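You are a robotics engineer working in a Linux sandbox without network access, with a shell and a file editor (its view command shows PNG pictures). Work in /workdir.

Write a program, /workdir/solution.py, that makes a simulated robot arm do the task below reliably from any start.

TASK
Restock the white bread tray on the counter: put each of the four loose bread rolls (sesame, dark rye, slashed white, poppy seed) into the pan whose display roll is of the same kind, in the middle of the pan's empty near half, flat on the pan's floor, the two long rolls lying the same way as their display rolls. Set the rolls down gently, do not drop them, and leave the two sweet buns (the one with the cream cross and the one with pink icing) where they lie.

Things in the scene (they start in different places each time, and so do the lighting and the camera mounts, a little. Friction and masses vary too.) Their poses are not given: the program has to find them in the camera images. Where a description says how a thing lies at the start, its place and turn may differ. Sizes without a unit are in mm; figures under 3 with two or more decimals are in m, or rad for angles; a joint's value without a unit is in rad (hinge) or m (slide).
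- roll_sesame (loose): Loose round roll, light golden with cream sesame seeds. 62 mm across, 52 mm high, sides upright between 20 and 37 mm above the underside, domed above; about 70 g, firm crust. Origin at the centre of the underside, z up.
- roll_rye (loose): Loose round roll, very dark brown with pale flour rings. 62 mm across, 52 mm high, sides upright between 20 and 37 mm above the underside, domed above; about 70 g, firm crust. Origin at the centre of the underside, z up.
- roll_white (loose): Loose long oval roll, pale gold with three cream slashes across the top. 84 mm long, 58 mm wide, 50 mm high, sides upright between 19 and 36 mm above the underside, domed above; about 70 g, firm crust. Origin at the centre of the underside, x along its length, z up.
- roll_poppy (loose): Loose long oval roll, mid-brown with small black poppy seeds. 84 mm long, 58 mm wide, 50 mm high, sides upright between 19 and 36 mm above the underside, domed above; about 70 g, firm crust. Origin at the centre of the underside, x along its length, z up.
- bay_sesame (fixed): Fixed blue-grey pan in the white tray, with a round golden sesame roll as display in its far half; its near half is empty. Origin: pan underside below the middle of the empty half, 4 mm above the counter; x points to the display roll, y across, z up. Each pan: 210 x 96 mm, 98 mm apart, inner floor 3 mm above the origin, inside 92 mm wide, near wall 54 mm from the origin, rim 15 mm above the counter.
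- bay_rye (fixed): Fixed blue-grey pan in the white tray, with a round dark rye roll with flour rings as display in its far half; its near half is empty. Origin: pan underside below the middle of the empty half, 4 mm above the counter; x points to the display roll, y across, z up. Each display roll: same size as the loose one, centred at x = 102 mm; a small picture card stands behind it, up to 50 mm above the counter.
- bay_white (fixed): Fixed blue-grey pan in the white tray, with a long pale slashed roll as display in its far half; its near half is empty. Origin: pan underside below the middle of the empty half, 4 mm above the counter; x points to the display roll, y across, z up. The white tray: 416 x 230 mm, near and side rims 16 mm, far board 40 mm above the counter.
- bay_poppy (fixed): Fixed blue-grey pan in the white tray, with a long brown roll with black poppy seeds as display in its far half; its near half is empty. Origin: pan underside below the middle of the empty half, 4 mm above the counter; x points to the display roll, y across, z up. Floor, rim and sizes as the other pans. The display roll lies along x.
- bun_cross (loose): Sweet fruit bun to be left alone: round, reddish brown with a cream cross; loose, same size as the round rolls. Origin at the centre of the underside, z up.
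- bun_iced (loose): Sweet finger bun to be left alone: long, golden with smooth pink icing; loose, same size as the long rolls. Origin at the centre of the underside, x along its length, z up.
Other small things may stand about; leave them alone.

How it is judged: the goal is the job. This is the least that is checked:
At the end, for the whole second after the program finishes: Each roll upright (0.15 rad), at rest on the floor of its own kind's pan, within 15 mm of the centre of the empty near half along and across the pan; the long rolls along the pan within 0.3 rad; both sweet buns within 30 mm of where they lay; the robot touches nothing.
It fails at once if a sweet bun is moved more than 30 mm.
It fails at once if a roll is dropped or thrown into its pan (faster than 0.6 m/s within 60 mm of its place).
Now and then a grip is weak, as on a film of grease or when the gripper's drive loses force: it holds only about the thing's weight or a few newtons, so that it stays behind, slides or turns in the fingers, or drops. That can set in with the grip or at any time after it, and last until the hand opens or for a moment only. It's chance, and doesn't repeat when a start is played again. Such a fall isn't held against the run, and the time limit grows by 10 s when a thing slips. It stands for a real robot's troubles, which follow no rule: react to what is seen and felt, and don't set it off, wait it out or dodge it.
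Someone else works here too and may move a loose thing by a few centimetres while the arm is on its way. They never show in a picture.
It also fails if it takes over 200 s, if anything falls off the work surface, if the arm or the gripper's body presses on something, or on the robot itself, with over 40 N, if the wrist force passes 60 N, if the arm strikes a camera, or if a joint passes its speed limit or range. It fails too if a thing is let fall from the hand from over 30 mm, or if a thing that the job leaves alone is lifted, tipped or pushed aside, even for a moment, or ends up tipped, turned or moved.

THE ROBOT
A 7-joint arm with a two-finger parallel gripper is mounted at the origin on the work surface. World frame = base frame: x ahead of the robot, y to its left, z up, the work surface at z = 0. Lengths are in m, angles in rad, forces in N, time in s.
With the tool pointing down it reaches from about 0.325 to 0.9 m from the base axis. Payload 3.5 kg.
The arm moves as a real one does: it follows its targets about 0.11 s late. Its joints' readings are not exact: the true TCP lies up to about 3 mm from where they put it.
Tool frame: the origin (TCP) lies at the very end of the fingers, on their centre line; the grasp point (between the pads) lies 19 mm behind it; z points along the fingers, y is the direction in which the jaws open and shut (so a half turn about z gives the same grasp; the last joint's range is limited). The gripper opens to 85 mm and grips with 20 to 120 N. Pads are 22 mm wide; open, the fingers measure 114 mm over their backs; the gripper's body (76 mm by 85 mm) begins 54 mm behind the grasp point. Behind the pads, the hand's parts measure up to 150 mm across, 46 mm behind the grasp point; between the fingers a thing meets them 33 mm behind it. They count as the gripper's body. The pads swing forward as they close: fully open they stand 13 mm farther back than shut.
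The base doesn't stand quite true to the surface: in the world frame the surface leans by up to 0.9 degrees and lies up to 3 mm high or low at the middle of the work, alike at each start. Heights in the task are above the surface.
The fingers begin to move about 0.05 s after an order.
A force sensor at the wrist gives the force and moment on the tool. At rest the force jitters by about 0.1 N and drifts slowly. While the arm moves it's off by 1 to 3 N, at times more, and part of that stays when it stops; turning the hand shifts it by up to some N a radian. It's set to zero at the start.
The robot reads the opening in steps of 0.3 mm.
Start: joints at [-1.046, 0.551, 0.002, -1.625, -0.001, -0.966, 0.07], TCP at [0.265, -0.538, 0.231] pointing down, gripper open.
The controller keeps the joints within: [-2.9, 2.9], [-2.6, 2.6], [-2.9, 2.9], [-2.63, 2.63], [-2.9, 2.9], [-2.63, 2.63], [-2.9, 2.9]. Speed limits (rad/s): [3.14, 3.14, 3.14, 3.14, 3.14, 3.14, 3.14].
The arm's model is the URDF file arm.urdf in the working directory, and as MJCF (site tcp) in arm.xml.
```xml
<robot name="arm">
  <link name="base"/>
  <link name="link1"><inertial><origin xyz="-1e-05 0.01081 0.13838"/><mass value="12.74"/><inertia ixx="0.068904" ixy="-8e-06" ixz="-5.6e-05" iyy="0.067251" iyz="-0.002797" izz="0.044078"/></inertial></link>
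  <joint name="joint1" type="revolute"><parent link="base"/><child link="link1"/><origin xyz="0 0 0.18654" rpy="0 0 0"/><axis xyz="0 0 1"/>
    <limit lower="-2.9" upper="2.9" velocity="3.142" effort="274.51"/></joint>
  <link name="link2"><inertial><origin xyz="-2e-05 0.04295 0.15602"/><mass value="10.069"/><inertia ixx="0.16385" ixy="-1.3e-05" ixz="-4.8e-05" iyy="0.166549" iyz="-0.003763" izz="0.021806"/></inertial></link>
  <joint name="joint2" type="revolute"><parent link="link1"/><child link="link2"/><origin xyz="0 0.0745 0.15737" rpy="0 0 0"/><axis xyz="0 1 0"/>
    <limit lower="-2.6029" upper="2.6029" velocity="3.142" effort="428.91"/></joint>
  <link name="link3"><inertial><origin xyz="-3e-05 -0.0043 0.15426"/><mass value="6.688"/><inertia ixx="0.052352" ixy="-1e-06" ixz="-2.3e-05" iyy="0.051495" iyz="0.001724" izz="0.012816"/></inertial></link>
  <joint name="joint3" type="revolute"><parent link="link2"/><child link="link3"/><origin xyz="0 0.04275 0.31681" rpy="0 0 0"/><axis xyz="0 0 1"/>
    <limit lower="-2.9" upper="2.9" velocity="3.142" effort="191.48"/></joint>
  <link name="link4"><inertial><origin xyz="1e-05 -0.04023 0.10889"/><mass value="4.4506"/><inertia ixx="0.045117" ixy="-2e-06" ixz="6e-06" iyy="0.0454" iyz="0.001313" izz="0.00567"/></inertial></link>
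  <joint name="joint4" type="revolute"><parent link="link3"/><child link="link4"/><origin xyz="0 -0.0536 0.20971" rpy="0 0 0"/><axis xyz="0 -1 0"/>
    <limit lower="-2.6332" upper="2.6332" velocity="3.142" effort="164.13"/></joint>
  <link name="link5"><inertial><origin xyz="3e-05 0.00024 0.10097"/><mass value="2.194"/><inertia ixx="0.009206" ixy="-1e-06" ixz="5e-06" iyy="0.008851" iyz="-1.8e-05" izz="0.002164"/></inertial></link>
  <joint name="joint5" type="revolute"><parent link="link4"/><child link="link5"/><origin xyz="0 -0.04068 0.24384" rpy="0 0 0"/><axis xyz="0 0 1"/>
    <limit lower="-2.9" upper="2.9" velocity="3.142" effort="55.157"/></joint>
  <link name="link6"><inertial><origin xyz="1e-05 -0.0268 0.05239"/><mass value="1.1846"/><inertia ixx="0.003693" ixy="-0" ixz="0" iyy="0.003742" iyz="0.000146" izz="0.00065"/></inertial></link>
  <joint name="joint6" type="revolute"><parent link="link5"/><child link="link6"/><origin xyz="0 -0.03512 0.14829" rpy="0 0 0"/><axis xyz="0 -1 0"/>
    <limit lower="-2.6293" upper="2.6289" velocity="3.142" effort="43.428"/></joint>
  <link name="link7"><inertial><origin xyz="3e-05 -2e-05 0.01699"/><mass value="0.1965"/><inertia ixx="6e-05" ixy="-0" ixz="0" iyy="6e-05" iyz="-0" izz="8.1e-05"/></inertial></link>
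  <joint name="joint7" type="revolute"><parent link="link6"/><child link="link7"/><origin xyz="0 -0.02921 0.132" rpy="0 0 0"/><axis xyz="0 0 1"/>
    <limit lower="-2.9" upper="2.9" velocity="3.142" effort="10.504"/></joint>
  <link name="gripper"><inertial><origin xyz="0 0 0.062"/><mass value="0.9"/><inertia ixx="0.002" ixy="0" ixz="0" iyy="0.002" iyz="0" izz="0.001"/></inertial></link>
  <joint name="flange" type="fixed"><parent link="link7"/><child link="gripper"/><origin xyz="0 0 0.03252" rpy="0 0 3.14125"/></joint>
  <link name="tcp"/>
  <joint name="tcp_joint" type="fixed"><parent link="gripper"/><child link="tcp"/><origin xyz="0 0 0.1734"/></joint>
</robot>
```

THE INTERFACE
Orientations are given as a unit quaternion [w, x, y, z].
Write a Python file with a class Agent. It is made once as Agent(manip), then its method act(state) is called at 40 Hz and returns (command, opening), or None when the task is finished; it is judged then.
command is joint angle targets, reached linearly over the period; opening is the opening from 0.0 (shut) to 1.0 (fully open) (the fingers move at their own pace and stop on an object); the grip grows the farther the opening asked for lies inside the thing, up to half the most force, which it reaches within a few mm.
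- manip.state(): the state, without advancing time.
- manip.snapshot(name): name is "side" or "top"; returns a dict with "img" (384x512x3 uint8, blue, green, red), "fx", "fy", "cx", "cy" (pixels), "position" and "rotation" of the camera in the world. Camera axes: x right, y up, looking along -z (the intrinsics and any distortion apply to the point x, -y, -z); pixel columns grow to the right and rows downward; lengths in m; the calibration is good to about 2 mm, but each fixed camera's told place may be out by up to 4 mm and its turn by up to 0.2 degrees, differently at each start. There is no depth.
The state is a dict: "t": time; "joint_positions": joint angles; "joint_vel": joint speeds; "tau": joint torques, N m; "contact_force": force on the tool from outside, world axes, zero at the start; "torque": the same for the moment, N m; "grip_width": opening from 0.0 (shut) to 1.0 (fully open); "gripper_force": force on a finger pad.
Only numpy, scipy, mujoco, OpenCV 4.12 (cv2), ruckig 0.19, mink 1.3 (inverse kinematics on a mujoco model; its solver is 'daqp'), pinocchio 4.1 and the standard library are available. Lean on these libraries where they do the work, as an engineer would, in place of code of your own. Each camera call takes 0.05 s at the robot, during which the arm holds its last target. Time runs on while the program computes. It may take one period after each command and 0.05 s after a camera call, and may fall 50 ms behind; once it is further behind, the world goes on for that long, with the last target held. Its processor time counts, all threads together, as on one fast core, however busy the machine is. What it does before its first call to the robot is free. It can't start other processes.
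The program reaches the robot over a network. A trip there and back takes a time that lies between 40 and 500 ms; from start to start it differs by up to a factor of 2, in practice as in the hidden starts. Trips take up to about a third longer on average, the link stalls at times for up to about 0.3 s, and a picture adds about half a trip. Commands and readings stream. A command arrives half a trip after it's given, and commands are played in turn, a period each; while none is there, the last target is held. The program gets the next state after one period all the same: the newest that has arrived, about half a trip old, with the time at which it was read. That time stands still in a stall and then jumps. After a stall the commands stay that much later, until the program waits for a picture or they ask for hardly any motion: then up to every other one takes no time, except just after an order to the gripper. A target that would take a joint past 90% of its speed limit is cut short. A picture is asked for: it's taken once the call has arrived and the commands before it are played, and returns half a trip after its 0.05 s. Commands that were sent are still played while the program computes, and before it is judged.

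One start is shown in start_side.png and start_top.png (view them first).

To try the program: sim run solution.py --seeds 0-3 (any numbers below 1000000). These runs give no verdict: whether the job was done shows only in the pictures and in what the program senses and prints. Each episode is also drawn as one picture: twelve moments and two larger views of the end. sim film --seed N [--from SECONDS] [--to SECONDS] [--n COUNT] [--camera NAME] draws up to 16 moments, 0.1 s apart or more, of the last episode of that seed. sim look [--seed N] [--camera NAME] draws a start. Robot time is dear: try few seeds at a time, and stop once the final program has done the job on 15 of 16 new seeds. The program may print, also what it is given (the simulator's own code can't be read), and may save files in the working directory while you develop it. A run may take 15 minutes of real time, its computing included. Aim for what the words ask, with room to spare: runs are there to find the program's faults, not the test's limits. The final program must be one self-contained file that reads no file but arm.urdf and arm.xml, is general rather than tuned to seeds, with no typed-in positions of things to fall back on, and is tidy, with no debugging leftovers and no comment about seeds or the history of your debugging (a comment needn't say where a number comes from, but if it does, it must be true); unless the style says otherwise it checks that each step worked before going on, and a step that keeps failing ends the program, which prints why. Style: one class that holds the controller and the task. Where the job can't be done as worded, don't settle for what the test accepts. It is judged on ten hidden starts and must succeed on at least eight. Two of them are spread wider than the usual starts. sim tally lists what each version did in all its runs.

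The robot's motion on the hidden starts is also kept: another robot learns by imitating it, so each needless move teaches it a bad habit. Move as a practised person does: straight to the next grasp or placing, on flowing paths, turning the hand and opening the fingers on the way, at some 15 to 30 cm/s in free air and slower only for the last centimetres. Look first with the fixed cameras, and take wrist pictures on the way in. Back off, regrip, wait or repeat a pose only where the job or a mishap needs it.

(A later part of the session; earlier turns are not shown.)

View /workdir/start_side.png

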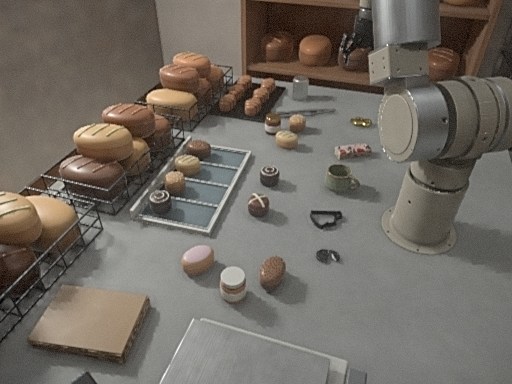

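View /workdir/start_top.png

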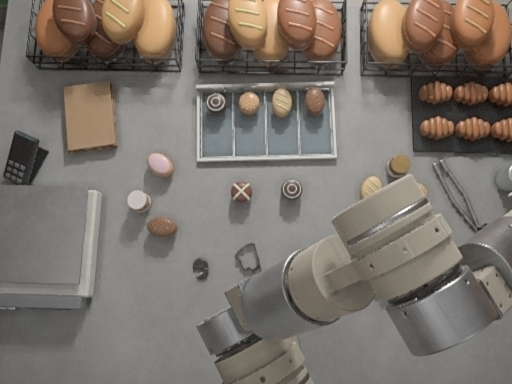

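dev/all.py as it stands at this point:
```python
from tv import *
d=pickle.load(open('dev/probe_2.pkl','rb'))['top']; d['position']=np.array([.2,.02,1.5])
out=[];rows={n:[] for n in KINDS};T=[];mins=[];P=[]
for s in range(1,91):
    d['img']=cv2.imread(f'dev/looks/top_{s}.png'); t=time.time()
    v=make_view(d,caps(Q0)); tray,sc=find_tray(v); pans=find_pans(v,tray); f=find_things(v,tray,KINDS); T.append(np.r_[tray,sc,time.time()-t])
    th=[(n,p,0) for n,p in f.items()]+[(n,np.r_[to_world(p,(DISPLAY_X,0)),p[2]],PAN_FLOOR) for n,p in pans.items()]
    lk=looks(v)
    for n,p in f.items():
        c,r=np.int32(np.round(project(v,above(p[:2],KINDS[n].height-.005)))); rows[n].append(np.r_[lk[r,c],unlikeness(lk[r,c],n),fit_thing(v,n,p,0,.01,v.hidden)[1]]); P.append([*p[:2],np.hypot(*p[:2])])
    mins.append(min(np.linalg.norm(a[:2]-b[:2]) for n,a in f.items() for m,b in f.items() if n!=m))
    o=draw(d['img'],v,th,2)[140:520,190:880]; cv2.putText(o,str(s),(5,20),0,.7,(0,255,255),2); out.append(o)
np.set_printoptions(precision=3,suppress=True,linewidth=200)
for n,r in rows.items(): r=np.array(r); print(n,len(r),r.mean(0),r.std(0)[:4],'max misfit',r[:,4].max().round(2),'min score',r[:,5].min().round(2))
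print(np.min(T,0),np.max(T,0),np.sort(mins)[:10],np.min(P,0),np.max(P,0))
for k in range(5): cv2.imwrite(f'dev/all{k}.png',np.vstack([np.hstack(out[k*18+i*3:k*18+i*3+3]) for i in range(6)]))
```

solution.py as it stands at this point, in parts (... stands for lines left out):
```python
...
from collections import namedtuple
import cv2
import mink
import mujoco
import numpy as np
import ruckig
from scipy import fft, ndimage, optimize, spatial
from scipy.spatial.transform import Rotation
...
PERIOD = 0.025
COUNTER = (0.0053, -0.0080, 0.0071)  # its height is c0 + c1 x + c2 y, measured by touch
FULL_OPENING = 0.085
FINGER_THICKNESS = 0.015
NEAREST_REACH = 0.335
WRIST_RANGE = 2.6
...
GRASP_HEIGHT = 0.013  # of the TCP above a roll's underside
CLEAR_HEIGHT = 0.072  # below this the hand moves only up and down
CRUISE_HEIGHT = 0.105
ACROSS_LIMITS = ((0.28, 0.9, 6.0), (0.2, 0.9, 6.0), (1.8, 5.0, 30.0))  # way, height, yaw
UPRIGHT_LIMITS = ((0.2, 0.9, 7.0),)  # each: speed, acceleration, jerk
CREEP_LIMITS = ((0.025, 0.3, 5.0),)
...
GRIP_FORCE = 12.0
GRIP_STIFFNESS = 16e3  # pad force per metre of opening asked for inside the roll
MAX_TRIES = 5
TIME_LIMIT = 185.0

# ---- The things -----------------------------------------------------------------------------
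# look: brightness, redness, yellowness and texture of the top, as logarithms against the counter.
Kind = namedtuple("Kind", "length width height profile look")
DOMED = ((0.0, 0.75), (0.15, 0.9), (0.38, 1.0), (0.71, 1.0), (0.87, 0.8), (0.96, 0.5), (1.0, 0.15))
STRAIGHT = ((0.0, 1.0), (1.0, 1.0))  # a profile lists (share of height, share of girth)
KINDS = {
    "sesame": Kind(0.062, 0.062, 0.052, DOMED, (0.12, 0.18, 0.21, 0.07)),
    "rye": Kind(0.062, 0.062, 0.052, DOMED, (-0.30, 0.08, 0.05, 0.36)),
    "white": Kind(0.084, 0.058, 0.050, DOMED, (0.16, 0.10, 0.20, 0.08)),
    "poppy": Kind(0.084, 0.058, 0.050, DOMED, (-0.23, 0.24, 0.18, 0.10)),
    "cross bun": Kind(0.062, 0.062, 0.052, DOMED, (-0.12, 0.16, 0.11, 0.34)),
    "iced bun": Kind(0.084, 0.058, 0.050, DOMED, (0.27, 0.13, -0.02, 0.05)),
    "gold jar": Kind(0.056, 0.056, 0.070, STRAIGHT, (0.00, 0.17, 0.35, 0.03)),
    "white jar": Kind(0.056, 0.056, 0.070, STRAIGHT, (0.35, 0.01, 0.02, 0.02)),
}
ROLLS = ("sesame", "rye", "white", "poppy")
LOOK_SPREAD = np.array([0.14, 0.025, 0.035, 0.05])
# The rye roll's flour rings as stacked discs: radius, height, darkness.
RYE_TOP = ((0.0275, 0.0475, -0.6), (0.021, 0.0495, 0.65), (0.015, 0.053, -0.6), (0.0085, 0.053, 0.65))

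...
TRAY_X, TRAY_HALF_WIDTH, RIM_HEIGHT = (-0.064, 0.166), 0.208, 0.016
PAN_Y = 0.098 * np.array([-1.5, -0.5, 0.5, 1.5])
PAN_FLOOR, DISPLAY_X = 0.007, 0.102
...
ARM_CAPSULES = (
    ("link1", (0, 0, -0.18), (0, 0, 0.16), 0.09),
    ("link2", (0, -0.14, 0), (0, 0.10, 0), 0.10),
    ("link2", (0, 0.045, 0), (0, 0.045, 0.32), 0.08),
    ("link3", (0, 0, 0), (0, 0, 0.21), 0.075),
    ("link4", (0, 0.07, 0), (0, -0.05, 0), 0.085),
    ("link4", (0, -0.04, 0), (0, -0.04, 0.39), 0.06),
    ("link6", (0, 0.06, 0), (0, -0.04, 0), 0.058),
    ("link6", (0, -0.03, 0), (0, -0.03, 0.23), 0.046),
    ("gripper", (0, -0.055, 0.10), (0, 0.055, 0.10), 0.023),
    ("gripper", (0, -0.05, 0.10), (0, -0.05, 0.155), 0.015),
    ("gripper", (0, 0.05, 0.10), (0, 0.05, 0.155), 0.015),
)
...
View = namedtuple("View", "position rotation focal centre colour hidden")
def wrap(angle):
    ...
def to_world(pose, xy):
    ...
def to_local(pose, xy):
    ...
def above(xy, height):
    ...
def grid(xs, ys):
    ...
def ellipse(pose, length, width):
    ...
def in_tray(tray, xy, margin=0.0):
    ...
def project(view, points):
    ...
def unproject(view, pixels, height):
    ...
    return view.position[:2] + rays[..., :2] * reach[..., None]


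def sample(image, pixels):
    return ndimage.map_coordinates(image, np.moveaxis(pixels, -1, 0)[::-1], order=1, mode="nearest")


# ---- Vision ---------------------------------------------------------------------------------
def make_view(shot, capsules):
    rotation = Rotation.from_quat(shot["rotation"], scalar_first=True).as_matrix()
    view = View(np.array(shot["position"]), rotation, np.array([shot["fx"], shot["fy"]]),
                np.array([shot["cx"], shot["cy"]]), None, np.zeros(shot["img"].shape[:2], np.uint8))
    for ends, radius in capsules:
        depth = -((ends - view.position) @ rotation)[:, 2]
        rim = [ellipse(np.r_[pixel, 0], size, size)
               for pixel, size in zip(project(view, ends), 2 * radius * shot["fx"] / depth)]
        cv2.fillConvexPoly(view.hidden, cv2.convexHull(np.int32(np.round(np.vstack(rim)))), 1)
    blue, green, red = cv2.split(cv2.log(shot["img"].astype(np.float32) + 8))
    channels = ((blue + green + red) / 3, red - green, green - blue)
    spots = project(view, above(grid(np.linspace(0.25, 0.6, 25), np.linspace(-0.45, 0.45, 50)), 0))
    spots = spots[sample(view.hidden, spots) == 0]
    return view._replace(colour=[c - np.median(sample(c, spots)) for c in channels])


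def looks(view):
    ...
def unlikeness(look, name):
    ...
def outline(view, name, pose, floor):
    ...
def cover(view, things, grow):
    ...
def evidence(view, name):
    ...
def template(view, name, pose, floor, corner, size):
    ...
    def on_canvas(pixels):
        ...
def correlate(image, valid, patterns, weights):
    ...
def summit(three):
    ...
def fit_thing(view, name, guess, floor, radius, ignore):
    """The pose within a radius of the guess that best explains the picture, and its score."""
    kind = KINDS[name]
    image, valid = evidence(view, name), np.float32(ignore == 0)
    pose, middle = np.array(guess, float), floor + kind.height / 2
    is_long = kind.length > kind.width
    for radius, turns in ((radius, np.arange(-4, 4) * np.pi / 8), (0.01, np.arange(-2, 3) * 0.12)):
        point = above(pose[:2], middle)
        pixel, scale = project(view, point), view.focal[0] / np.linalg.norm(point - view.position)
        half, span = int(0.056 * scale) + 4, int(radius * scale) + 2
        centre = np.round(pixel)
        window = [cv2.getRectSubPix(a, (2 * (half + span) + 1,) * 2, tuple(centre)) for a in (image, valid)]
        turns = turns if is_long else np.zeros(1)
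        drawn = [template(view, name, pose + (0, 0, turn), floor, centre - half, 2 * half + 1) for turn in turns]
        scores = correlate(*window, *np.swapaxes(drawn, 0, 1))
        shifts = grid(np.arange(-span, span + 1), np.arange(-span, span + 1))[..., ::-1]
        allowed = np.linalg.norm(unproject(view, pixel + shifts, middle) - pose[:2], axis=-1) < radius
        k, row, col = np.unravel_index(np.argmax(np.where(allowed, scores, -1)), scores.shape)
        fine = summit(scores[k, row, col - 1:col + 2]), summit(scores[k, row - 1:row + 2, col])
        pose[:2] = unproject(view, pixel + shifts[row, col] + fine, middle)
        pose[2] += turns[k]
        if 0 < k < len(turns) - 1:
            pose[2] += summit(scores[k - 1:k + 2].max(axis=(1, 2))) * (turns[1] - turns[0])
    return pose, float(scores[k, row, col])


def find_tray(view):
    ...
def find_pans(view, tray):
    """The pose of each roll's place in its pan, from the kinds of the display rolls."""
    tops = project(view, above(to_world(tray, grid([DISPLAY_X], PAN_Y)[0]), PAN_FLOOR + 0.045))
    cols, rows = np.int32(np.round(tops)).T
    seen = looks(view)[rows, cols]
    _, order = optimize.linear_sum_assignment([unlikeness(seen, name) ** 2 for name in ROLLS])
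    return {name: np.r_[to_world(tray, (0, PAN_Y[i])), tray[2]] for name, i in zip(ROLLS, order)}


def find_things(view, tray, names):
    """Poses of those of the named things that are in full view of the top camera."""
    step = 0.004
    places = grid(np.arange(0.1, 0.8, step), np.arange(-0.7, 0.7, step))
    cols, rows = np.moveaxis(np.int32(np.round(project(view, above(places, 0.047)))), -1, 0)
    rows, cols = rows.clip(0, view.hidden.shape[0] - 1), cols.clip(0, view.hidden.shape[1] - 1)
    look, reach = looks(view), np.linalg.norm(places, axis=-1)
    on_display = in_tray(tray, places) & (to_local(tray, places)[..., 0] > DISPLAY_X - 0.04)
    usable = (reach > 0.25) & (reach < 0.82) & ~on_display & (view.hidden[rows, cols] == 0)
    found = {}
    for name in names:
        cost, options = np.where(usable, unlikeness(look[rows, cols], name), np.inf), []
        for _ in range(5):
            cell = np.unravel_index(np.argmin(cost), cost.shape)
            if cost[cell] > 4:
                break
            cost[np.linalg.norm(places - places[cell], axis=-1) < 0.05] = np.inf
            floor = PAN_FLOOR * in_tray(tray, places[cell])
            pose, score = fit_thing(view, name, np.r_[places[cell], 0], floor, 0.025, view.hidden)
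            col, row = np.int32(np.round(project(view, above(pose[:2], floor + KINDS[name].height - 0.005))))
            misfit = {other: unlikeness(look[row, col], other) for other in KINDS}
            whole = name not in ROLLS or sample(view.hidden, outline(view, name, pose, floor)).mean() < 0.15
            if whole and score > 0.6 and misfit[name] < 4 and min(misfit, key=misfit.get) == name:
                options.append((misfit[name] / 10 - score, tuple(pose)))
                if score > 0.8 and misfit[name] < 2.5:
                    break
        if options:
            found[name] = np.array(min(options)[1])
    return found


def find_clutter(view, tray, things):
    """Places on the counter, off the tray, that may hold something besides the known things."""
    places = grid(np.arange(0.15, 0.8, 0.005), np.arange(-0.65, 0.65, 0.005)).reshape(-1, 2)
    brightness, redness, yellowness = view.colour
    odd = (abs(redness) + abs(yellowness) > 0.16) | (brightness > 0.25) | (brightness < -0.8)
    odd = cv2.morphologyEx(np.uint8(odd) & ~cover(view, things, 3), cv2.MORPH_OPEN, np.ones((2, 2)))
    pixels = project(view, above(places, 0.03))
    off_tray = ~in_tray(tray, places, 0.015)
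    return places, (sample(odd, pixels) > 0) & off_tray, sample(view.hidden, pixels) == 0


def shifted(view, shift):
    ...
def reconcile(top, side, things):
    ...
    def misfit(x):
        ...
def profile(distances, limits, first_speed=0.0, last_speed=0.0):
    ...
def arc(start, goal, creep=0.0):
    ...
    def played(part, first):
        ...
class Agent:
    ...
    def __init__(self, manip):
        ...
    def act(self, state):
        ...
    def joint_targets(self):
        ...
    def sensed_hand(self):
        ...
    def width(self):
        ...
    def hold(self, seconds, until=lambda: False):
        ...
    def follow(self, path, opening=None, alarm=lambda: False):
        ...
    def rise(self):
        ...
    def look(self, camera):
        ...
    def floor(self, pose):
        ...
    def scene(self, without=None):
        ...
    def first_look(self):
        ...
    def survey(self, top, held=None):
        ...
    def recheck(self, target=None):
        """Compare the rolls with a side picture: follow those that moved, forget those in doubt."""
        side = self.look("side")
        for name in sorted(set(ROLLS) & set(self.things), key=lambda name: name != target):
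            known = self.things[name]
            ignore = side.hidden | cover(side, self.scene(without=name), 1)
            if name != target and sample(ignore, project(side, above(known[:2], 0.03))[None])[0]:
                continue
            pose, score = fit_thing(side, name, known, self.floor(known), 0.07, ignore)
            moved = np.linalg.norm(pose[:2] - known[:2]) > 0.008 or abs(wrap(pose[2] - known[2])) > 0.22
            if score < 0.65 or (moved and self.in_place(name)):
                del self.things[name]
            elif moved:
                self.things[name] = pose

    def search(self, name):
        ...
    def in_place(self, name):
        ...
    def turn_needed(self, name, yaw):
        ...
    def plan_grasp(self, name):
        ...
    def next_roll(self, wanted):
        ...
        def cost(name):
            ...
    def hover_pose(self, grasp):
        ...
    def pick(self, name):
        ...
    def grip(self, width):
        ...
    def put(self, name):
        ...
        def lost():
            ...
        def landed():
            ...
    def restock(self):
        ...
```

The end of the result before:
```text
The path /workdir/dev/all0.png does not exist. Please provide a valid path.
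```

```bash
cd /workdir; python - <<'E'
s=open('solution.py').read()
s=s.replace('''# ---- Vision ---''','''def nearest(image, pixels):
    cols, rows = np.moveaxis(np.int32(np.round(pixels)), -1, 0)
    return image[rows.clip(0, image.shape[0] - 1), cols.clip(0, image.shape[1] - 1)]


# ---- Vision ---''')
s=s.replace('''    cols, rows = np.int32(np.round(tops)).T
    seen = looks(view)[rows, cols]
''','''    seen = nearest(looks(view), tops)
''')
s=s.replace('''    cols, rows = np.moveaxis(np.int32(np.round(project(view, above(places, 0.047)))), -1, 0)
    rows, cols = rows.clip(0, view.hidden.shape[0] - 1), cols.clip(0, view.hidden.shape[1] - 1)
''','''    pixels = project(view, above(places, 0.047))
''').replace("(view.hidden[rows, cols] == 0)","(nearest(view.hidden, pixels) == 0)")
s=s.replace('''    found = {}
    for name in names:
        cost, options = np.where(usable, unlikeness(look[rows, cols], name), np.inf), []
''','''    places, seen, found = places[usable], nearest(look, pixels[usable]), {}
    for name in names:
        cost, options = unlikeness(seen, name), []
''').replace("cell = np.unravel_index(np.argmin(cost), cost.shape)","cell = np.argmin(cost)")
s=s.replace('''            col, row = np.int32(np.round(project(view, above(pose[:2], floor + KINDS[name].height - 0.005))))
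            misfit = {other: unlikeness(look[row, col], other) for other in KINDS}
''','''            crown = nearest(look, project(view, above(pose[:2], floor + KINDS[name].height - 0.005)))
            misfit = {other: unlikeness(crown, other) for other in KINDS}
''').replace("or sample(view.hidden, outline","or nearest(view.hidden, outline").replace("spots[sample(view.hidden, spots) == 0]","spots[nearest(view.hidden, spots) == 0]")
s=s.replace("(sample(odd, pixels) > 0) & off_tray, sample(view.hidden, pixels) == 0","(nearest(odd, pixels) > 0) & off_tray, nearest(view.hidden, pixels) == 0")
s=s.replace("sample(ignore, project(side, above(known[:2], 0.03))[None])[0]","nearest(ignore, project(side, above(known[:2], 0.03)))")
s=s.replace("view.focal[0] / np.linalg.norm(point - view.position)","view.focal[0] / ((view.position - point) @ view.rotation[:, 2])")
s=s.replace("        k, row, col = np.unr","        allowed &= abs(shifts).max(-1) < span\n        k, row, col = np.unr")
s=s.replace("np.arange(-0.7, 0.7, step))","np.arange(-0.62, 0.62, step))")
open('solution.py','w').write(s)
E
python dev/all.py
```

View /workdir/dev/all0.png

```text
sesame 65 [0.111 0.176 0.217 0.057 0.838 0.954] [0.042 0.014 0.017 0.01 ] max misfit 2.26 min score 0.91
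rye 72 [-0.215  0.08   0.047  0.293  1.66   0.839] [0.052 0.014 0.014 0.025] max misfit 3.48 min score 0.75
white 65 [0.162 0.096 0.204 0.066 0.802 0.935] [0.039 0.012 0.016 0.011] max misfit 1.31 min score 0.87
poppy 78 [-0.208  0.256  0.197  0.098  1.7    0.926] [0.073 0.028 0.037 0.037] max misfit 3.86 min score 0.71
cross bun 71 [-0.075  0.135  0.108  0.32   1.431  0.886] [0.058 0.02  0.016 0.026] max misfit 2.91 min score 0.64
iced bun 77 [ 0.273  0.119 -0.03   0.044  0.955  0.873] [0.04  0.012 0.017 0.024] max misfit 3.99 min score 0.64
gold jar 72 [-0.007  0.174  0.353  0.038  1.322  0.95 ] [0.108 0.017 0.028 0.032] max misfit 3.26 min score 0.76
white jar 83 [0.318 0.011 0.017 0.01  0.914 0.939] [0.055 0.016 0.017 0.015] max misfit 1.92 min score 0.61
[ 0.475 -0.11  -0.189  0.865  0.254] [0.632 0.156 0.163 0.937 0.574] [0.083 0.085 0.087 0.088 0.088 0.088 0.09  0.09  0.091 0.091] [ 0.108 -0.611  0.273] [0.637 0.516 0.804]
```

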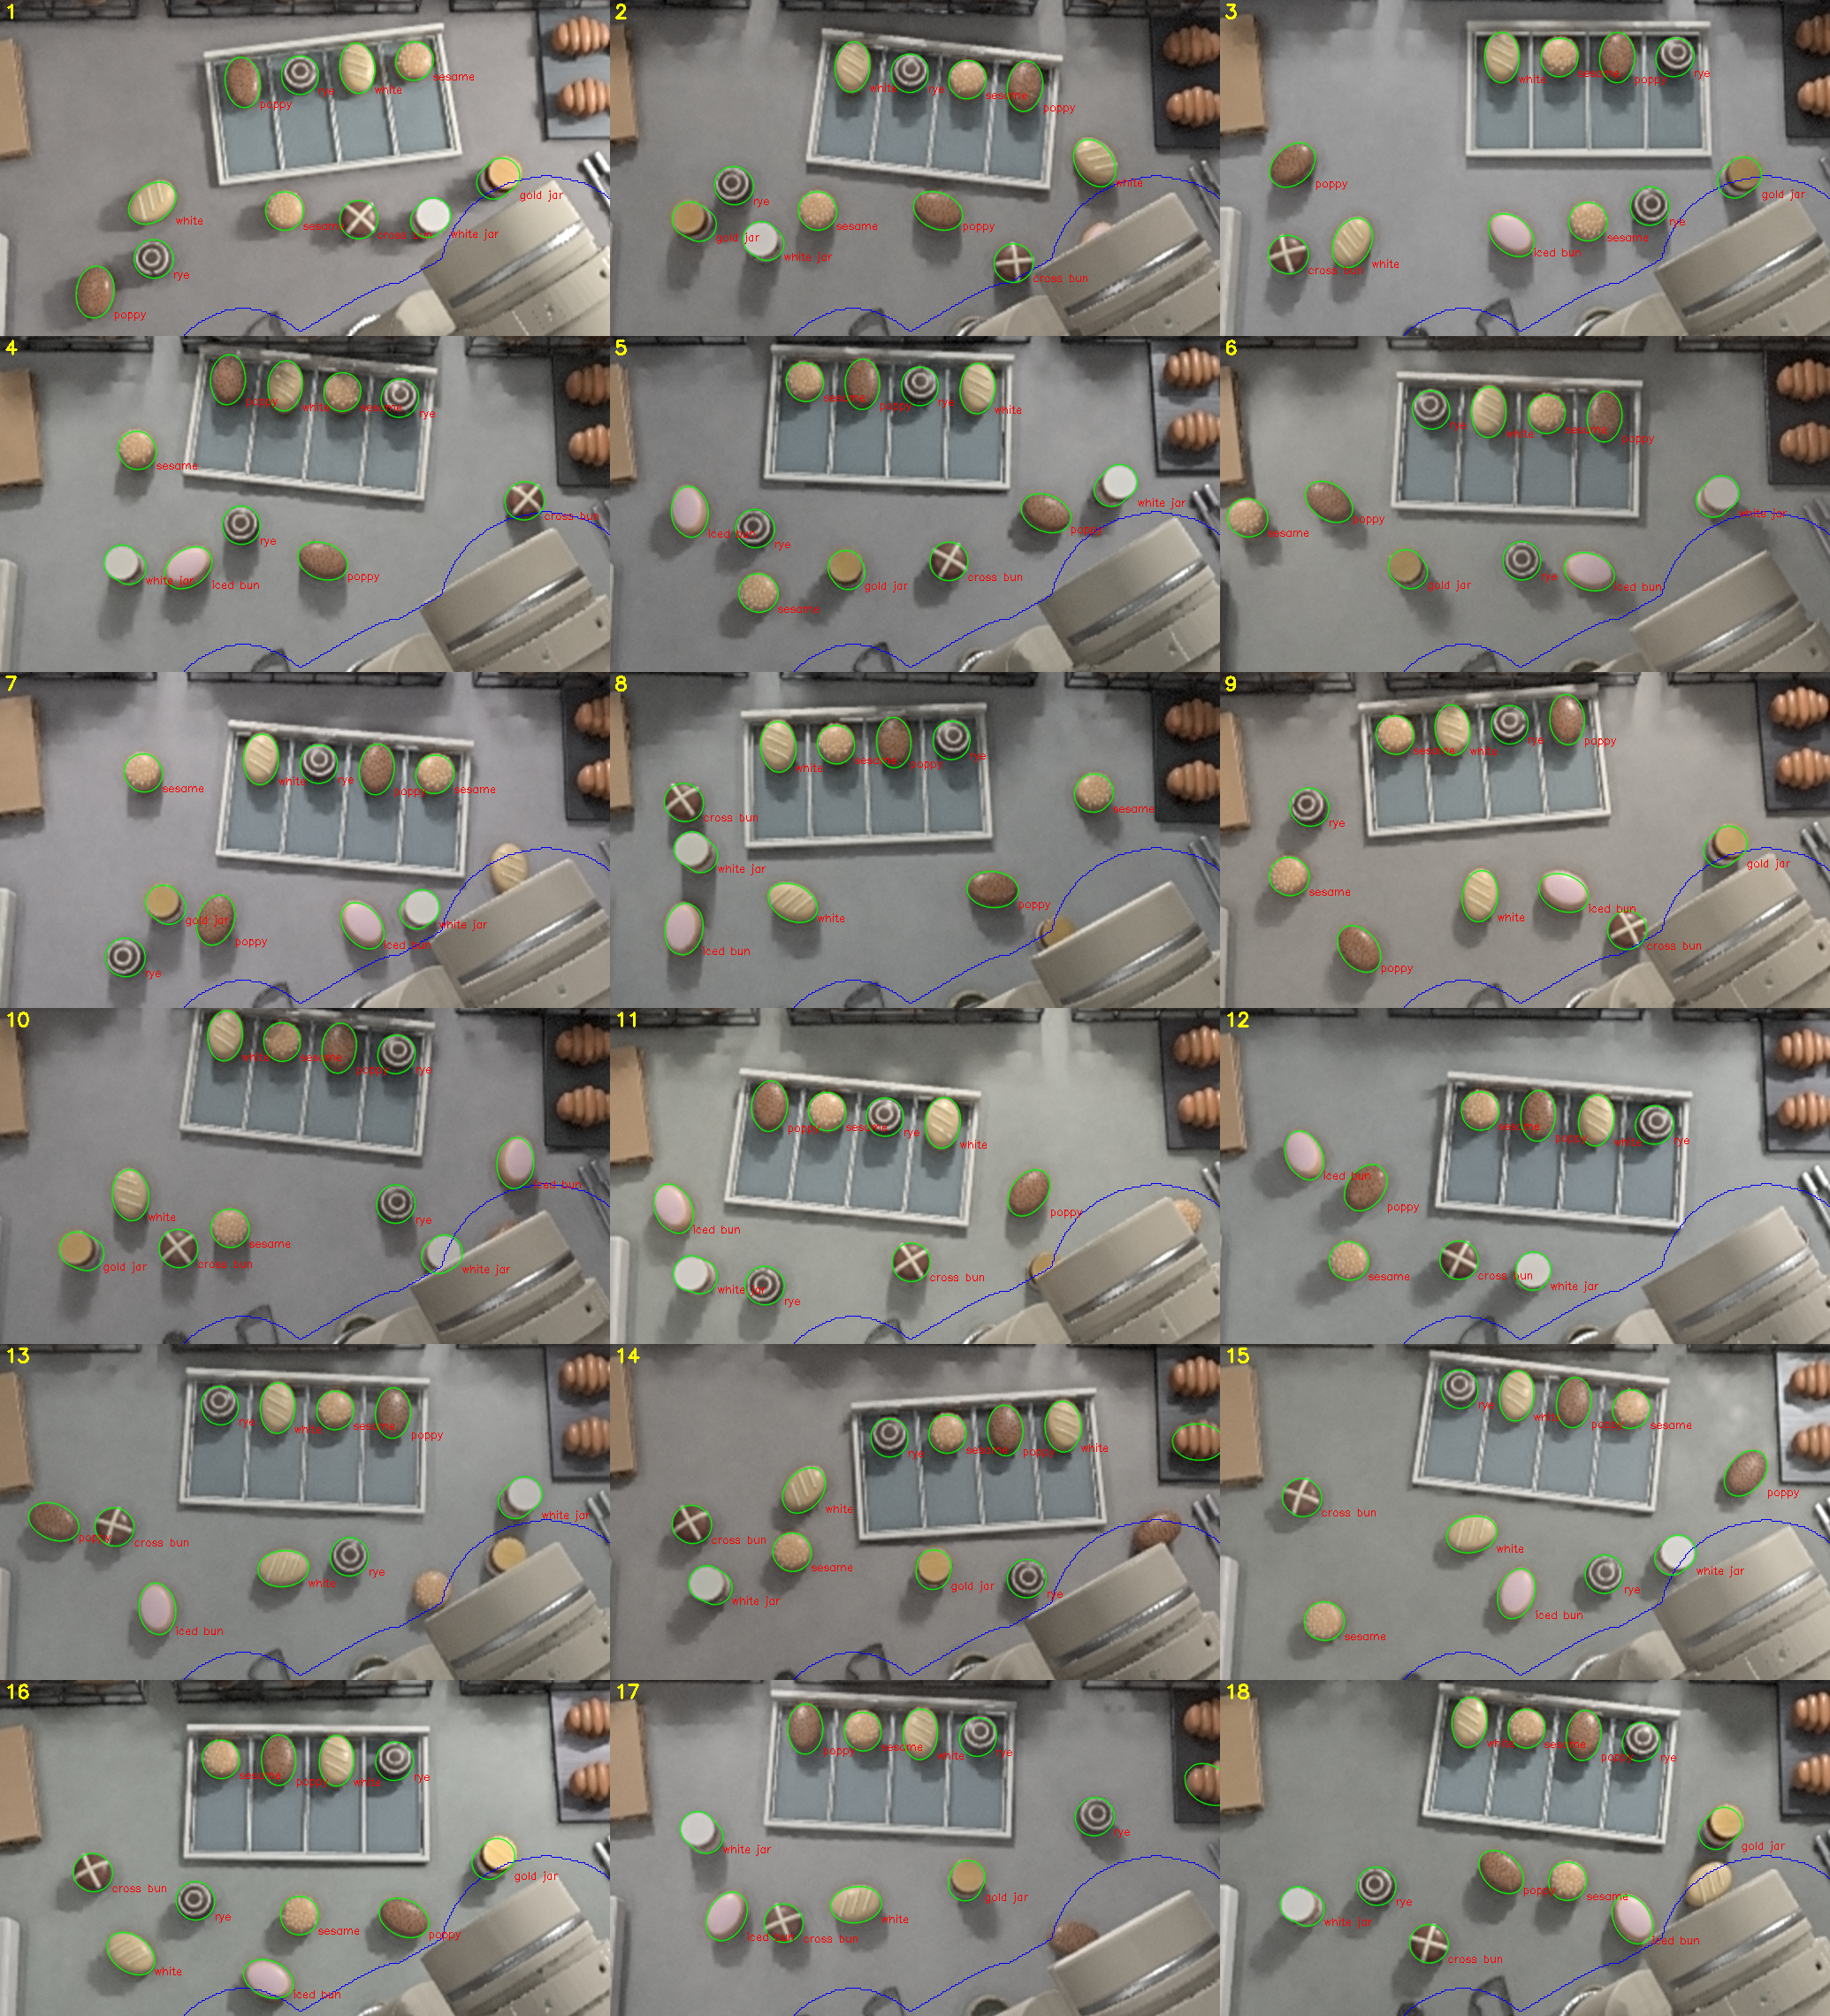

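```bash
cd /workdir; sed -i 's/(0.12, 0.18, 0.21, 0.07)/(0.11, 0.18, 0.22, 0.06)/; s/(-0.30, 0.08, 0.05, 0.36)/(-0.23, 0.08, 0.05, 0.31)/; s/(0.16, 0.10, 0.20, 0.08)/(0.16, 0.10, 0.20, 0.07)/; s/(-0.23, 0.24, 0.18, 0.10)/(-0.22, 0.24, 0.18, 0.08)/; s/(-0.12, 0.16, 0.11, 0.34)/(-0.08, 0.14, 0.11, 0.32)/;s/(0.27, 0.13, -0.02, 0.05)/(0.27, 0.12, -0.03, 0.04)/;s/(0.35, 0.01, 0.02, 0.02)/(0.33, 0.01, 0.02, 0.01)/' solution.py
cat >> dev/all.py <<'E'
for n,r in rows.items():
    for x in r:
        if x[4]>2.1 or x[5]<(.78 if n=='rye' else .85): print(n,x)
E
sed -i 's/p,0,.01,v.hidden)\[1\]\])/p,0,.01,v.hidden)[1],p[:2],s])/' dev/all.py; python dev/all.py
```

```text
sesame 66 [ 0.11   0.176  0.217  0.057  0.78   0.953  0.437  0.148 43.091] [0.042 0.014 0.017 0.01 ] max misfit 1.95 min score 0.91
rye 72 [-0.215  0.08   0.047  0.293  0.91   0.839  0.431  0.119 44.889] [0.052 0.014 0.014 0.025] max misfit 2.51 min score 0.75
white 65 [ 0.162  0.096  0.204  0.066  0.748  0.935  0.424  0.142 47.569] [0.039 0.012 0.016 0.011] max misfit 1.33 min score 0.87
poppy 76 [-0.212  0.254  0.196  0.096  1.63   0.928  0.467  0.033 44.316] [0.068 0.027 0.036 0.035] max misfit 3.98 min score 0.64
cross bun 71 [-0.075  0.135  0.108  0.32   1.086  0.897  0.402  0.12  42.465] [0.059 0.02  0.016 0.026] max misfit 2.0 min score 0.64
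iced bun 76 [ 0.275  0.119 -0.031  0.04   0.708  0.866  0.421  0.059 46.118] [0.04  0.012 0.014 0.015] max misfit 1.73 min score 0.65
gold jar 72 [-0.007  0.174  0.353  0.038  1.322  0.95   0.42   0.05  46.125] [0.108 0.017 0.028 0.032] max misfit 3.26 min score 0.76
white jar 82 [ 0.316  0.011  0.017  0.01   0.853  0.939  0.408  0.106 47.207] [0.053 0.016 0.017 0.015] max misfit 2.08 min score 0.61
[ 0.475 -0.11  -0.189  0.865  0.226] [0.632 0.156 0.163 0.937 0.535] [0.083 0.085 0.087 0.088 0.088 0.088 0.09  0.09  0.09  0.091] [ 0.108 -0.611  0.273] [0.637 0.516 0.831]
rye [-0.218  0.065  0.063  0.307  0.715  0.752  0.343  0.259  1.   ]
rye [-0.304  0.102  0.03   0.314  1.183  0.768  0.312  0.256 11.   ]
rye [-0.091  0.048  0.027  0.221  2.507  0.822  0.527 -0.322 58.   ]
poppy [-0.336  0.288  0.222  0.08   2.408  0.968  0.42  -0.117  8.   ]
poppy [-0.283  0.291  0.207  0.065  2.247  0.982  0.476  0.279 12.   ]
poppy [-0.113  0.297  0.257  0.148  3.523  0.819  0.633 -0.464 14.   ]
poppy [-0.026  0.202  0.108  0.1    2.938  0.957  0.576 -0.357 15.   ]
poppy [-0.267  0.303  0.261  0.163  3.83   0.708  0.622 -0.482 17.   ]
poppy [-0.2    0.294  0.286  0.12   3.818  0.723  0.633 -0.446 20.   ]
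poppy [-0.046  0.216  0.169  0.171  2.417  0.945  0.61   0.318 22.   ]
poppy [-0.058  0.301  0.246  0.146  3.555  0.837  0.637 -0.487 38.   ]
poppy [-0.228  0.316  0.24   0.172  3.955  0.706  0.621 -0.472 40.   ]
poppy [-0.221  0.192  0.145  0.108  2.238  0.948  0.415  0.027 41.   ]
poppy [-0.112  0.272  0.214  0.154  2.316  0.849  0.522 -0.611 58.   ]
poppy [-0.158  0.283  0.277  0.192  3.984  0.712  0.634 -0.467 65.   ]
poppy [-0.255  0.295  0.264  0.158  3.608  0.636  0.618 -0.555 67.   ]
poppy [-0.175  0.296  0.262  0.137  3.432  0.719  0.635 -0.482 68.   ]
poppy [-0.087  0.276  0.248  0.186  3.346  0.839  0.599 -0.491 72.   ]
poppy [-0.198  0.305  0.266  0.158  3.896  0.731  0.612 -0.474 77.   ]
poppy [-0.267  0.309  0.244  0.132  3.499  0.717  0.627 -0.44  90.   ]
cross bun [-0.091  0.13   0.107  0.342  0.616  0.837  0.354 -0.157  9.   ]
cross bun [-0.077  0.131  0.084  0.288  1.051  0.716  0.35  -0.199 21.   ]
cross bun [-0.012  0.127  0.094  0.315  0.847  0.846  0.352 -0.153 33.   ]
cross bun [-0.031  0.123  0.064  0.258  1.963  0.771  0.361 -0.21  39.   ]
cross bun [ 0.013  0.145  0.086  0.289  1.156  0.64   0.366 -0.215 43.   ]
cross bun [-0.043  0.118  0.101  0.265  1.444  0.838  0.284 -0.076 86.   ]
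iced bun [ 0.279  0.136 -0.027  0.021  0.773  0.818  0.344  0.391  8.   ]
iced bun [ 0.262  0.11  -0.037  0.085  1.024  0.833  0.413 -0.052  9.   ]
iced bun [ 0.257  0.14  -0.04   0.044  0.867  0.84   0.529  0.385 12.   ]
iced bun [ 0.355  0.124 -0.048  0.04   0.811  0.842  0.385 -0.166 18.   ]
iced bun [ 0.328  0.114 -0.018  0.036  0.595  0.827  0.323  0.352 22.   ]
iced bun [ 0.275  0.111 -0.005  0.052  0.829  0.834  0.363  0.414 31.   ]
iced bun [ 0.306  0.119 -0.05   0.02   0.736  0.821  0.434 -0.098 33.   ]
iced bun [ 0.289  0.139 -0.042  0.021  0.923  0.825  0.325  0.365 36.   ]
iced bun [ 0.282  0.126 -0.03   0.043  0.278  0.832  0.559 -0.3   37.   ]
iced bun [ 0.286  0.136 -0.055  0.051  0.988  0.85   0.507 -0.28  39.   ]
iced bun [ 0.315  0.123 -0.04   0.054  0.532  0.821  0.562 -0.341 43.   ]
iced bun [ 0.311  0.129 -0.032  0.065  0.683  0.817  0.386  0.344 45.   ]
iced bun [ 0.299  0.117 -0.03   0.05   0.316  0.836  0.44   0.134 47.   ]
iced bun [ 0.294  0.136 -0.037  0.034  0.7    0.816  0.332  0.342 50.   ]
iced bun [ 0.315  0.096 -0.021  0.029  1.052  0.819  0.378 -0.019 51.   ]
iced bun [ 0.285  0.109 -0.011  0.024  0.773  0.824  0.419  0.378 59.   ]
iced bun [ 0.31   0.137 -0.04   0.026  0.83   0.846  0.397  0.085 61.   ]
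iced bun [ 0.287  0.106 -0.024  0.058  0.685  0.82   0.351  0.211 63.   ]
iced bun [ 0.248  0.136 -0.029  0.033  0.674  0.819  0.327  0.317 64.   ]
iced bun [ 0.332  0.11  -0.009  0.068  1.024  0.8    0.403  0.126 65.   ]
iced bun [ 0.3    0.1   -0.026  0.029  0.88   0.781  0.372  0.229 66.   ]
iced bun [ 0.294  0.109 -0.028  0.069  0.749  0.835  0.316  0.353 67.   ]
iced bun [ 0.304  0.104 -0.033  0.038  0.7    0.846  0.415 -0.093 68.   ]
iced bun [ 0.3    0.107 -0.019  0.029  0.69   0.824  0.335  0.227 74.   ]
iced bun [ 0.258  0.11  -0.027  0.043  0.436  0.817  0.466  0.349 76.   ]
iced bun [ 0.292  0.122  0.021  0.085  1.73   0.654  0.378 -0.226 78.   ]
iced bun [ 0.336  0.098 -0.01   0.049  1.178  0.827  0.533 -0.338 82.   ]
iced bun [ 0.238  0.107 -0.025  0.037  0.582  0.811  0.335  0.395 86.   ]
iced bun [ 0.282  0.111 -0.03   0.041  0.37   0.83   0.385  0.23  87.   ]
gold jar [ 0.229  0.173  0.327  0.166  3.255  0.935  0.488 -0.307  1.   ]
gold jar [ 0.021  0.153  0.337  0.139  2.318  0.944  0.495 -0.319  9.   ]
gold jar [ 0.291  0.173  0.324  0.052  2.257  0.928  0.487 -0.299 16.   ]
gold jar [-0.186  0.213  0.37   0.026  2.262  0.974  0.343  0.028 37.   ]
gold jar [-0.142  0.21   0.352  0.088  2.215  0.952  0.548 -0.324 50.   ]
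gold jar [-0.184  0.164  0.392  0.022  1.79   0.762  0.484 -0.375 51.   ]
gold jar [-0.264  0.16   0.265  0.016  3.112  0.957  0.515 -0.276 54.   ]
gold jar [ 0.     0.222  0.332  0.124  2.85   0.952  0.488  0.39  61.   ]
gold jar [ 0.374  0.152  0.339  0.101  3.12   0.908  0.512  0.402 67.   ]
gold jar [ 0.062  0.136  0.368  0.12   2.347  0.942  0.548  0.359 82.   ]
white jar [ 0.309  0.012  0.027  0.008  0.28   0.845  0.341 -0.19  24.   ]
white jar [ 0.222  0.024 -0.004  0.061  1.555  0.634  0.349  0.512 35.   ]
white jar [ 0.242  0.004  0.008  0.067  1.365  0.606  0.359  0.516 56.   ]
white jar [ 0.16  -0.007  0.032  0.045  1.595  0.608  0.108  0.504 72.   ]
```

```bash
cd /workdir; python - <<'E'
s=open('solution.py').read()
a=s.index("            if whole and score > 0.6"); b=s.index("def find_clutter")
s=s[:a]+'''            quality = score + 0.1 * (name == "rye") - misfit[name] / 15
            if whole and quality > (0.7 if name in ROLLS else 0.55) and min(misfit, key=misfit.get) == name:
                options.append((quality, tuple(pose)))
                if quality > 0.8:
                    break
        if options:
            found[name] = np.array(max(options)[1])
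    return found


'''+s[b:]
s=s.replace("(reach < 0.82)","(reach < 0.76)").replace("for _ in range(5):\n            cell","for _ in range(4):\n            cell")
open('solution.py','w').write(s)
E
python dev/all.py | head -9
cat > dev/tail.py <<'E'

import pickle as _pk, os as _os, time as _tm
np.set_printoptions(precision=1,suppress=True,linewidth=200)
_Base=Agent; _fit=fit_thing; _V=[False]
def fit_thing(view,name,guess,floor,radius,ignore):
    p,s=_fit(view,name,guess,floor,radius,ignore)
    if _V[0]: print('      fit',name,(p-guess)*[1e3,1e3,57.3],round(s,2),'pan' if floor else '')
    return p,s
class Agent(_Base):
    def __init__(s,m):
        super().__init__(m); s.log=[]; s.pics=[]; s.tag=''
        _os.makedirs('/workdir/dev/runs',exist_ok=True)
        n=0
        while True:
            try: s.f=open(f'/workdir/dev/runs/{n:03d}.pkl','xb'); break
            except FileExistsError: n+=1
        print('log',n)
    def say(s,*a): print(f"{s.state['t']:.2f}",*a)
    def act(s,st):
        r=super().act(st)
        if s.hand is not None: _pk.dump(dict(s.state,hand=s.hand.copy(),o=s.opening,tag=s.tag,tcp=s.sensed_hand()),s.f); s.f.flush()
        if r is None and s.hand is not None and _os.path.exists('/workdir/dev/AUDIT') and not s.tag=='audit':
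            s.tag='audit'; s.say('finished'); s.script=s.audit(); return s.act(st)
        return r
    def audit(s):
        yield from s.follow(arc(s.hand,np.array([.25,-.5,.16,-.6])))
        v=s.look('top'); f=find_things(v,s.tray,KINDS)
        print('AUDIT',{n:(np.r_[to_local(s.pans[n],f[n][:2])*1e3,s.turn_needed(n,f[n][2])*57.3].round(1).tolist() if n in f else None) for n in ROLLS})
        print('OTHERS',{n:round(1e3*float(np.linalg.norm(f[n][:2]-s.things[n][:2])),1) for n in f if n not in ROLLS and n in s.things})
    def look(s,c):
        o=s.manip; keep={}
        class M:
            state=o.state
            def snapshot(_,c): keep.update(o.snapshot(c)); return keep
        s.manip=M(); v=super().look(c); s.manip=o
        _pk.dump(dict(pic=c,shot=keep,t=s.state['t'],q=s.state['joint_positions'],shift=s.camera_shift[c],things={k:x.copy() for k,x in s.things.items()},tray=s.tray,pans=s.pans,tag=s.tag),s.f); s.f.flush()
        return v
    def first_look(s):
        super().first_look(); s.say('first',list(s.things),'shift',s.camera_shift['top']*1e3,s.camera_shift['side']*1e3)
    def recheck(s,t=None):
        _V[0]=True; s.say('recheck',t); super().recheck(t); _V[0]=False
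    def search(s,n):
        s.tag='search'; s.say('SEARCH',n); yield from super().search(n); s.say('found',s.things[n]*1e3)
    def pick(s,n):
        s.tag='pick'; g,o,gap=s.plan_grasp(n); s.say('pick',n,g*[1e3,1e3,1e3,57.3],'open',round(o*1e3),'gap',round(gap*1e3)); r=yield from super().pick(n)
        s.say('picked' if r else 'PICK FAILED','w',round(s.width()*1e3,1),'F',round(s.state['gripper_force'],1),'ask',round(s.opening*1e3,1),s.state['contact_force']); return r
    def put(s,n):
        s.tag='put'; r=yield from super().put(n)
        s.say('put' if r else 'PUT FAILED','cmd z',round(s.hand[2]*1e3,1),'z',round(s.sensed_hand()[2]*1e3,1),'w',round(s.width()*1e3,1),'F',round(s.state['gripper_force'],1),s.state['contact_force']); return r
E
cat > dev/go.sh <<'E'
cd /workdir; cat solution.py dev/tail.py > dev/dbg.py; sim run dev/dbg.py --seeds $1
E
touch dev/AUDIT; bash dev/go.sh 1-2
```

```text
sesame 66 [ 0.11   0.176  0.217  0.057  0.78   0.953  0.437  0.148 43.091] [0.042 0.014 0.017 0.01 ] max misfit 1.95 min score 0.91
rye 71 [-0.217  0.08   0.047  0.293  0.906  0.839  0.43   0.116 44.606] [0.051 0.014 0.014 0.025] max misfit 2.51 min score 0.75
white 65 [ 0.162  0.096  0.204  0.066  0.748  0.935  0.424  0.142 47.569] [0.039 0.012 0.016 0.011] max misfit 1.33 min score 0.87
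poppy 65 [-0.217  0.247  0.185  0.086  1.28   0.961  0.441  0.121 43.077] [0.066 0.022 0.025 0.026] max misfit 2.94 min score 0.9
cross bun 71 [-0.075  0.135  0.108  0.32   1.086  0.897  0.402  0.12  42.465] [0.059 0.02  0.016 0.026] max misfit 2.0 min score 0.64
iced bun 75 [ 0.275  0.119 -0.032  0.04   0.694  0.869  0.422  0.063 45.693] [0.04  0.012 0.013 0.015] max misfit 1.32 min score 0.78
gold jar 72 [-0.007  0.174  0.353  0.038  1.322  0.95   0.42   0.05  46.125] [0.108 0.017 0.028 0.032] max misfit 3.26 min score 0.76
white jar 79 [ 0.321  0.011  0.017  0.009  0.828  0.952  0.413  0.091 46.937] [0.049 0.016 0.017 0.011] max misfit 2.08 min score 0.84
[ 0.475 -0.11  -0.189  0.865  0.208] [0.632 0.156 0.163 0.937 0.543] [0.083 0.085 0.087 0.088 0.088 0.088 0.09  0.09  0.09  0.091] [ 0.226 -0.509  0.273] [0.628 0.482 0.738]
seed 1: stopped at 0.66 s: the program stopped with an error, or used up its computing time (0.66 s)
  peaks (forces smoothed over 0.04 s; joint_speed as a share of its limit): {'wrist_N': 0.32, 'joint_speed': 0.0}
  printed:
    Traceback (most recent call last):
      File "/workdir/dev/dbg.py", line 725, in act
        r=super().act(st)
      File "/workdir/dev/dbg.py", line 448, in act
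        next(self.script)
        ~~~~^^^^^^^^^^^^^
      File "/workdir/dev/dbg.py", line 685, in restock
        self.first_look()
        ~~~~~~~~~~~~~~~^^
      File "/workdir/dev/dbg.py", line 744, in first_look
        super().first_look(); s.say('first',list(s.things),'shift',s.camera_shift['top']*1e3,s.camera_shift['side']*1e3)
        ~~~~~~~~~~~~~~~~~~^^
      File "/workdir/dev/dbg.py", line 521, in first_look
        top, side = self.look("top"), self.look("side")
                    ~~~~~~~~~^^^^^^^
      File "/workdir/dev/dbg.py", line 740, in look
        s.manip=M(); v=super().look(c); s.manip=o
                       ~~~~~~~~~~~~^^^
      File "/workdir/dev/dbg.py", line 505, in look
        self.state = self.manip.state()
                     ~~~~~~~~~~~~~~~~^^
    TypeError: make.<locals>.<lambda>() takes 0 positional arguments but 1 was given
    log 1
seed 2: stopped at 0.67 s: the program stopped with an error, or used up its computing time (0.67 s)
  peaks (forces smoothed over 0.04 s; joint_speed as a share of its limit): {'wrist_N': 0.32, 'joint_speed': 0.0}
  printed:
    Traceback (most recent call last):
      File "/workdir/dev/dbg.py", line 725, in act
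        r=super().act(st)
      File "/workdir/dev/dbg.py", line 448, in act
        next(self.script)
        ~~~~^^^^^^^^^^^^^
      File "/workdir/dev/dbg.py", line 685, in restock
        self.first_look()
        ~~~~~~~~~~~~~~~^^
      File "/workdir/dev/dbg.py", line 744, in first_look
        super().first_look(); s.say('first',list(s.things),'shift',s.camera_shift['top']*1e3,s.camera_shift['side']*1e3)
        ~~~~~~~~~~~~~~~~~~^^
      File "/workdir/dev/dbg.py", line 521, in first_look
        top, side = self.look("top"), self.look("side")
                    ~~~~~~~~~^^^^^^^
      File "/workdir/dev/dbg.py", line 740, in look
        s.manip=M(); v=super().look(c); s.manip=o
                       ~~~~~~~~~~~~^^^
      File "/workdir/dev/dbg.py", line 505, in look
        self.state = self.manip.state()
                     ~~~~~~~~~~~~~~~~^^
    TypeError: make.<locals>.<lambda>() takes 0 positional arguments but 1 was given
    log 0
2 run
```

```bash
cd /workdir; sed -i 's/state=o.state$/state=staticmethod(o.state)/' dev/tail.py
cat >> dev/all.py <<'E'
for n,r in rows.items():
    for x in r:
        if np.hypot(*x[6:8])<.35 or x[7]<-.42 or np.hypot(*x[6:8])>.69: print('ODD',n,x)
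E
python dev/all.py | grep ODD
cat > dev/paths.py <<'E'
import sys,time; sys.path.insert(0,'.')
from solution import *
np.set_printoptions(precision=3,suppress=True,linewidth=200)
a=Agent(None); a.commanded.update(np.array([-1.046,.551,.002,-1.625,0,-.966,.07]))
W=[([.265,-.538,.231,-1.114],0),([.33,.3,.105,1.2],0),([.32,.34,.013,1.2],.002),([.64,-.15,.019,.1],.007),([.42,-.1,.105,-1.5],0),([.42,-.1,.013,-1.5],.002),([.56,-.1,.019,0],.007),([.56,-.1,.105,0],0),([.56,-.1,.105,0],0)]
img=np.full((800,1400,3),255,'u1')
for i,((s,_),(g,c)) in enumerate(zip(W,W[1:])):
    t=time.time(); p=arc(np.array(s),np.array(g),c); t=time.time()-t
    if not len(p): print('empty'); continue
    Q=[]; t2=time.time()
    for a.hand in p: Q.append(a.joint_targets())
    t2=(time.time()-t2)/len(p); a.state={'joint_positions':Q[-1]}
    v=np.linalg.norm(np.diff(np.vstack([s,p])[:,:3],axis=0),axis=1)*40
    print(len(p)/40,round(t,4),round(t2,4),'vmax',v.max().round(3),'qd',(abs(np.diff(Q,axis=0)).max(0)*40),'err',a.sensed_hand()-g,abs(np.array(Q)).max(0))
    d=np.linalg.norm(p[:,:2]-s[:2],axis=1)
    for x,z in zip(d,p[:,2]): cv2.circle(img,(int(30+x*1500),int(330+i*70-z*1500)),2,[(255,0,0),(0,150,0),(0,0,255)][i%3],-1)
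cv2.imwrite('dev/z.png',img)
E
python dev/paths.py
```

View /workdir/dev/z.png

```text
ODD sesame [ 0.119  0.186  0.212  0.039  0.534  0.962  0.607  0.342 25.   ]
ODD white [ 0.21   0.103  0.187  0.08   0.566  0.928  0.589  0.363 88.   ]
ODD poppy [-0.108  0.258  0.196  0.168  2.106  0.904  0.535 -0.509 58.   ]
ODD cross bun [-0.043  0.118  0.101  0.265  1.444  0.838  0.284 -0.076 86.   ]
ODD iced bun [ 0.236  0.14  -0.061  0.045  1.216  0.913  0.282  0.068 16.   ]
ODD iced bun [ 0.292  0.138 -0.05   0.023  0.981  0.949  0.267  0.059 30.   ]
ODD gold jar [-0.186  0.213  0.37   0.026  2.262  0.974  0.343  0.028 37.   ]
ODD white jar [ 0.33   0.033  0.022  0.008  0.923  0.96   0.341 -0.003 12.   ]
ODD white jar [ 0.321 -0.003  0.016  0.008  0.523  0.959  0.294  0.034 67.   ]
3.475 0.0018 0.0006 vmax 0.308 qd [0.919 0.254 0.    0.594 0.    0.34  0.457] err [-0.  0. -0. -0.] [1.044 0.552 0.    2.385 0.    0.963 0.369]
1.1 0.0011 0.0006 vmax 0.204 qd [0.236 0.42  0.    0.136 0.    0.462 0.236] err [0. 0. 0. 0.] [0.904 0.741 0.    2.141 0.    0.475 0.369]
3.525 0.0012 0.0006 vmax 0.277 qd [0.613 0.408 0.    0.557 0.    0.458 0.171] err [ 0. -0.  0.  0.] [0.904 0.912 0.    2.122 0.    0.764 0.371]
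1.725 0.0013 0.0006 vmax 0.252 qd [0.039 0.368 0.    0.734 0.    0.419 1.825] err [ 0. -0.  0.  0.] [0.167 0.912 0.    2.18  0.    0.758 1.363]
0.95 0.0008 0.0006 vmax 0.198 qd [0.    0.445 0.    0.085 0.    0.513 0.   ] err [ 0. -0.  0.  0.] [0.138 0.73  0.    2.21  0.    0.437 1.363]
2.275 0.001 0.0006 vmax 0.201 qd [0.044 0.441 0.    0.443 0.    0.59  1.744] err [ 0. -0.  0.  0.] [0.138 0.818 0.    2.21  0.    0.618 1.363]
0.8 0.0008 0.0006 vmax 0.195 qd [0.    0.327 0.    0.069 0.    0.382 0.   ] err [-0.  0. -0. -0.] [0.104 0.818 0.    1.838 0.    0.652 0.104]
empty
```

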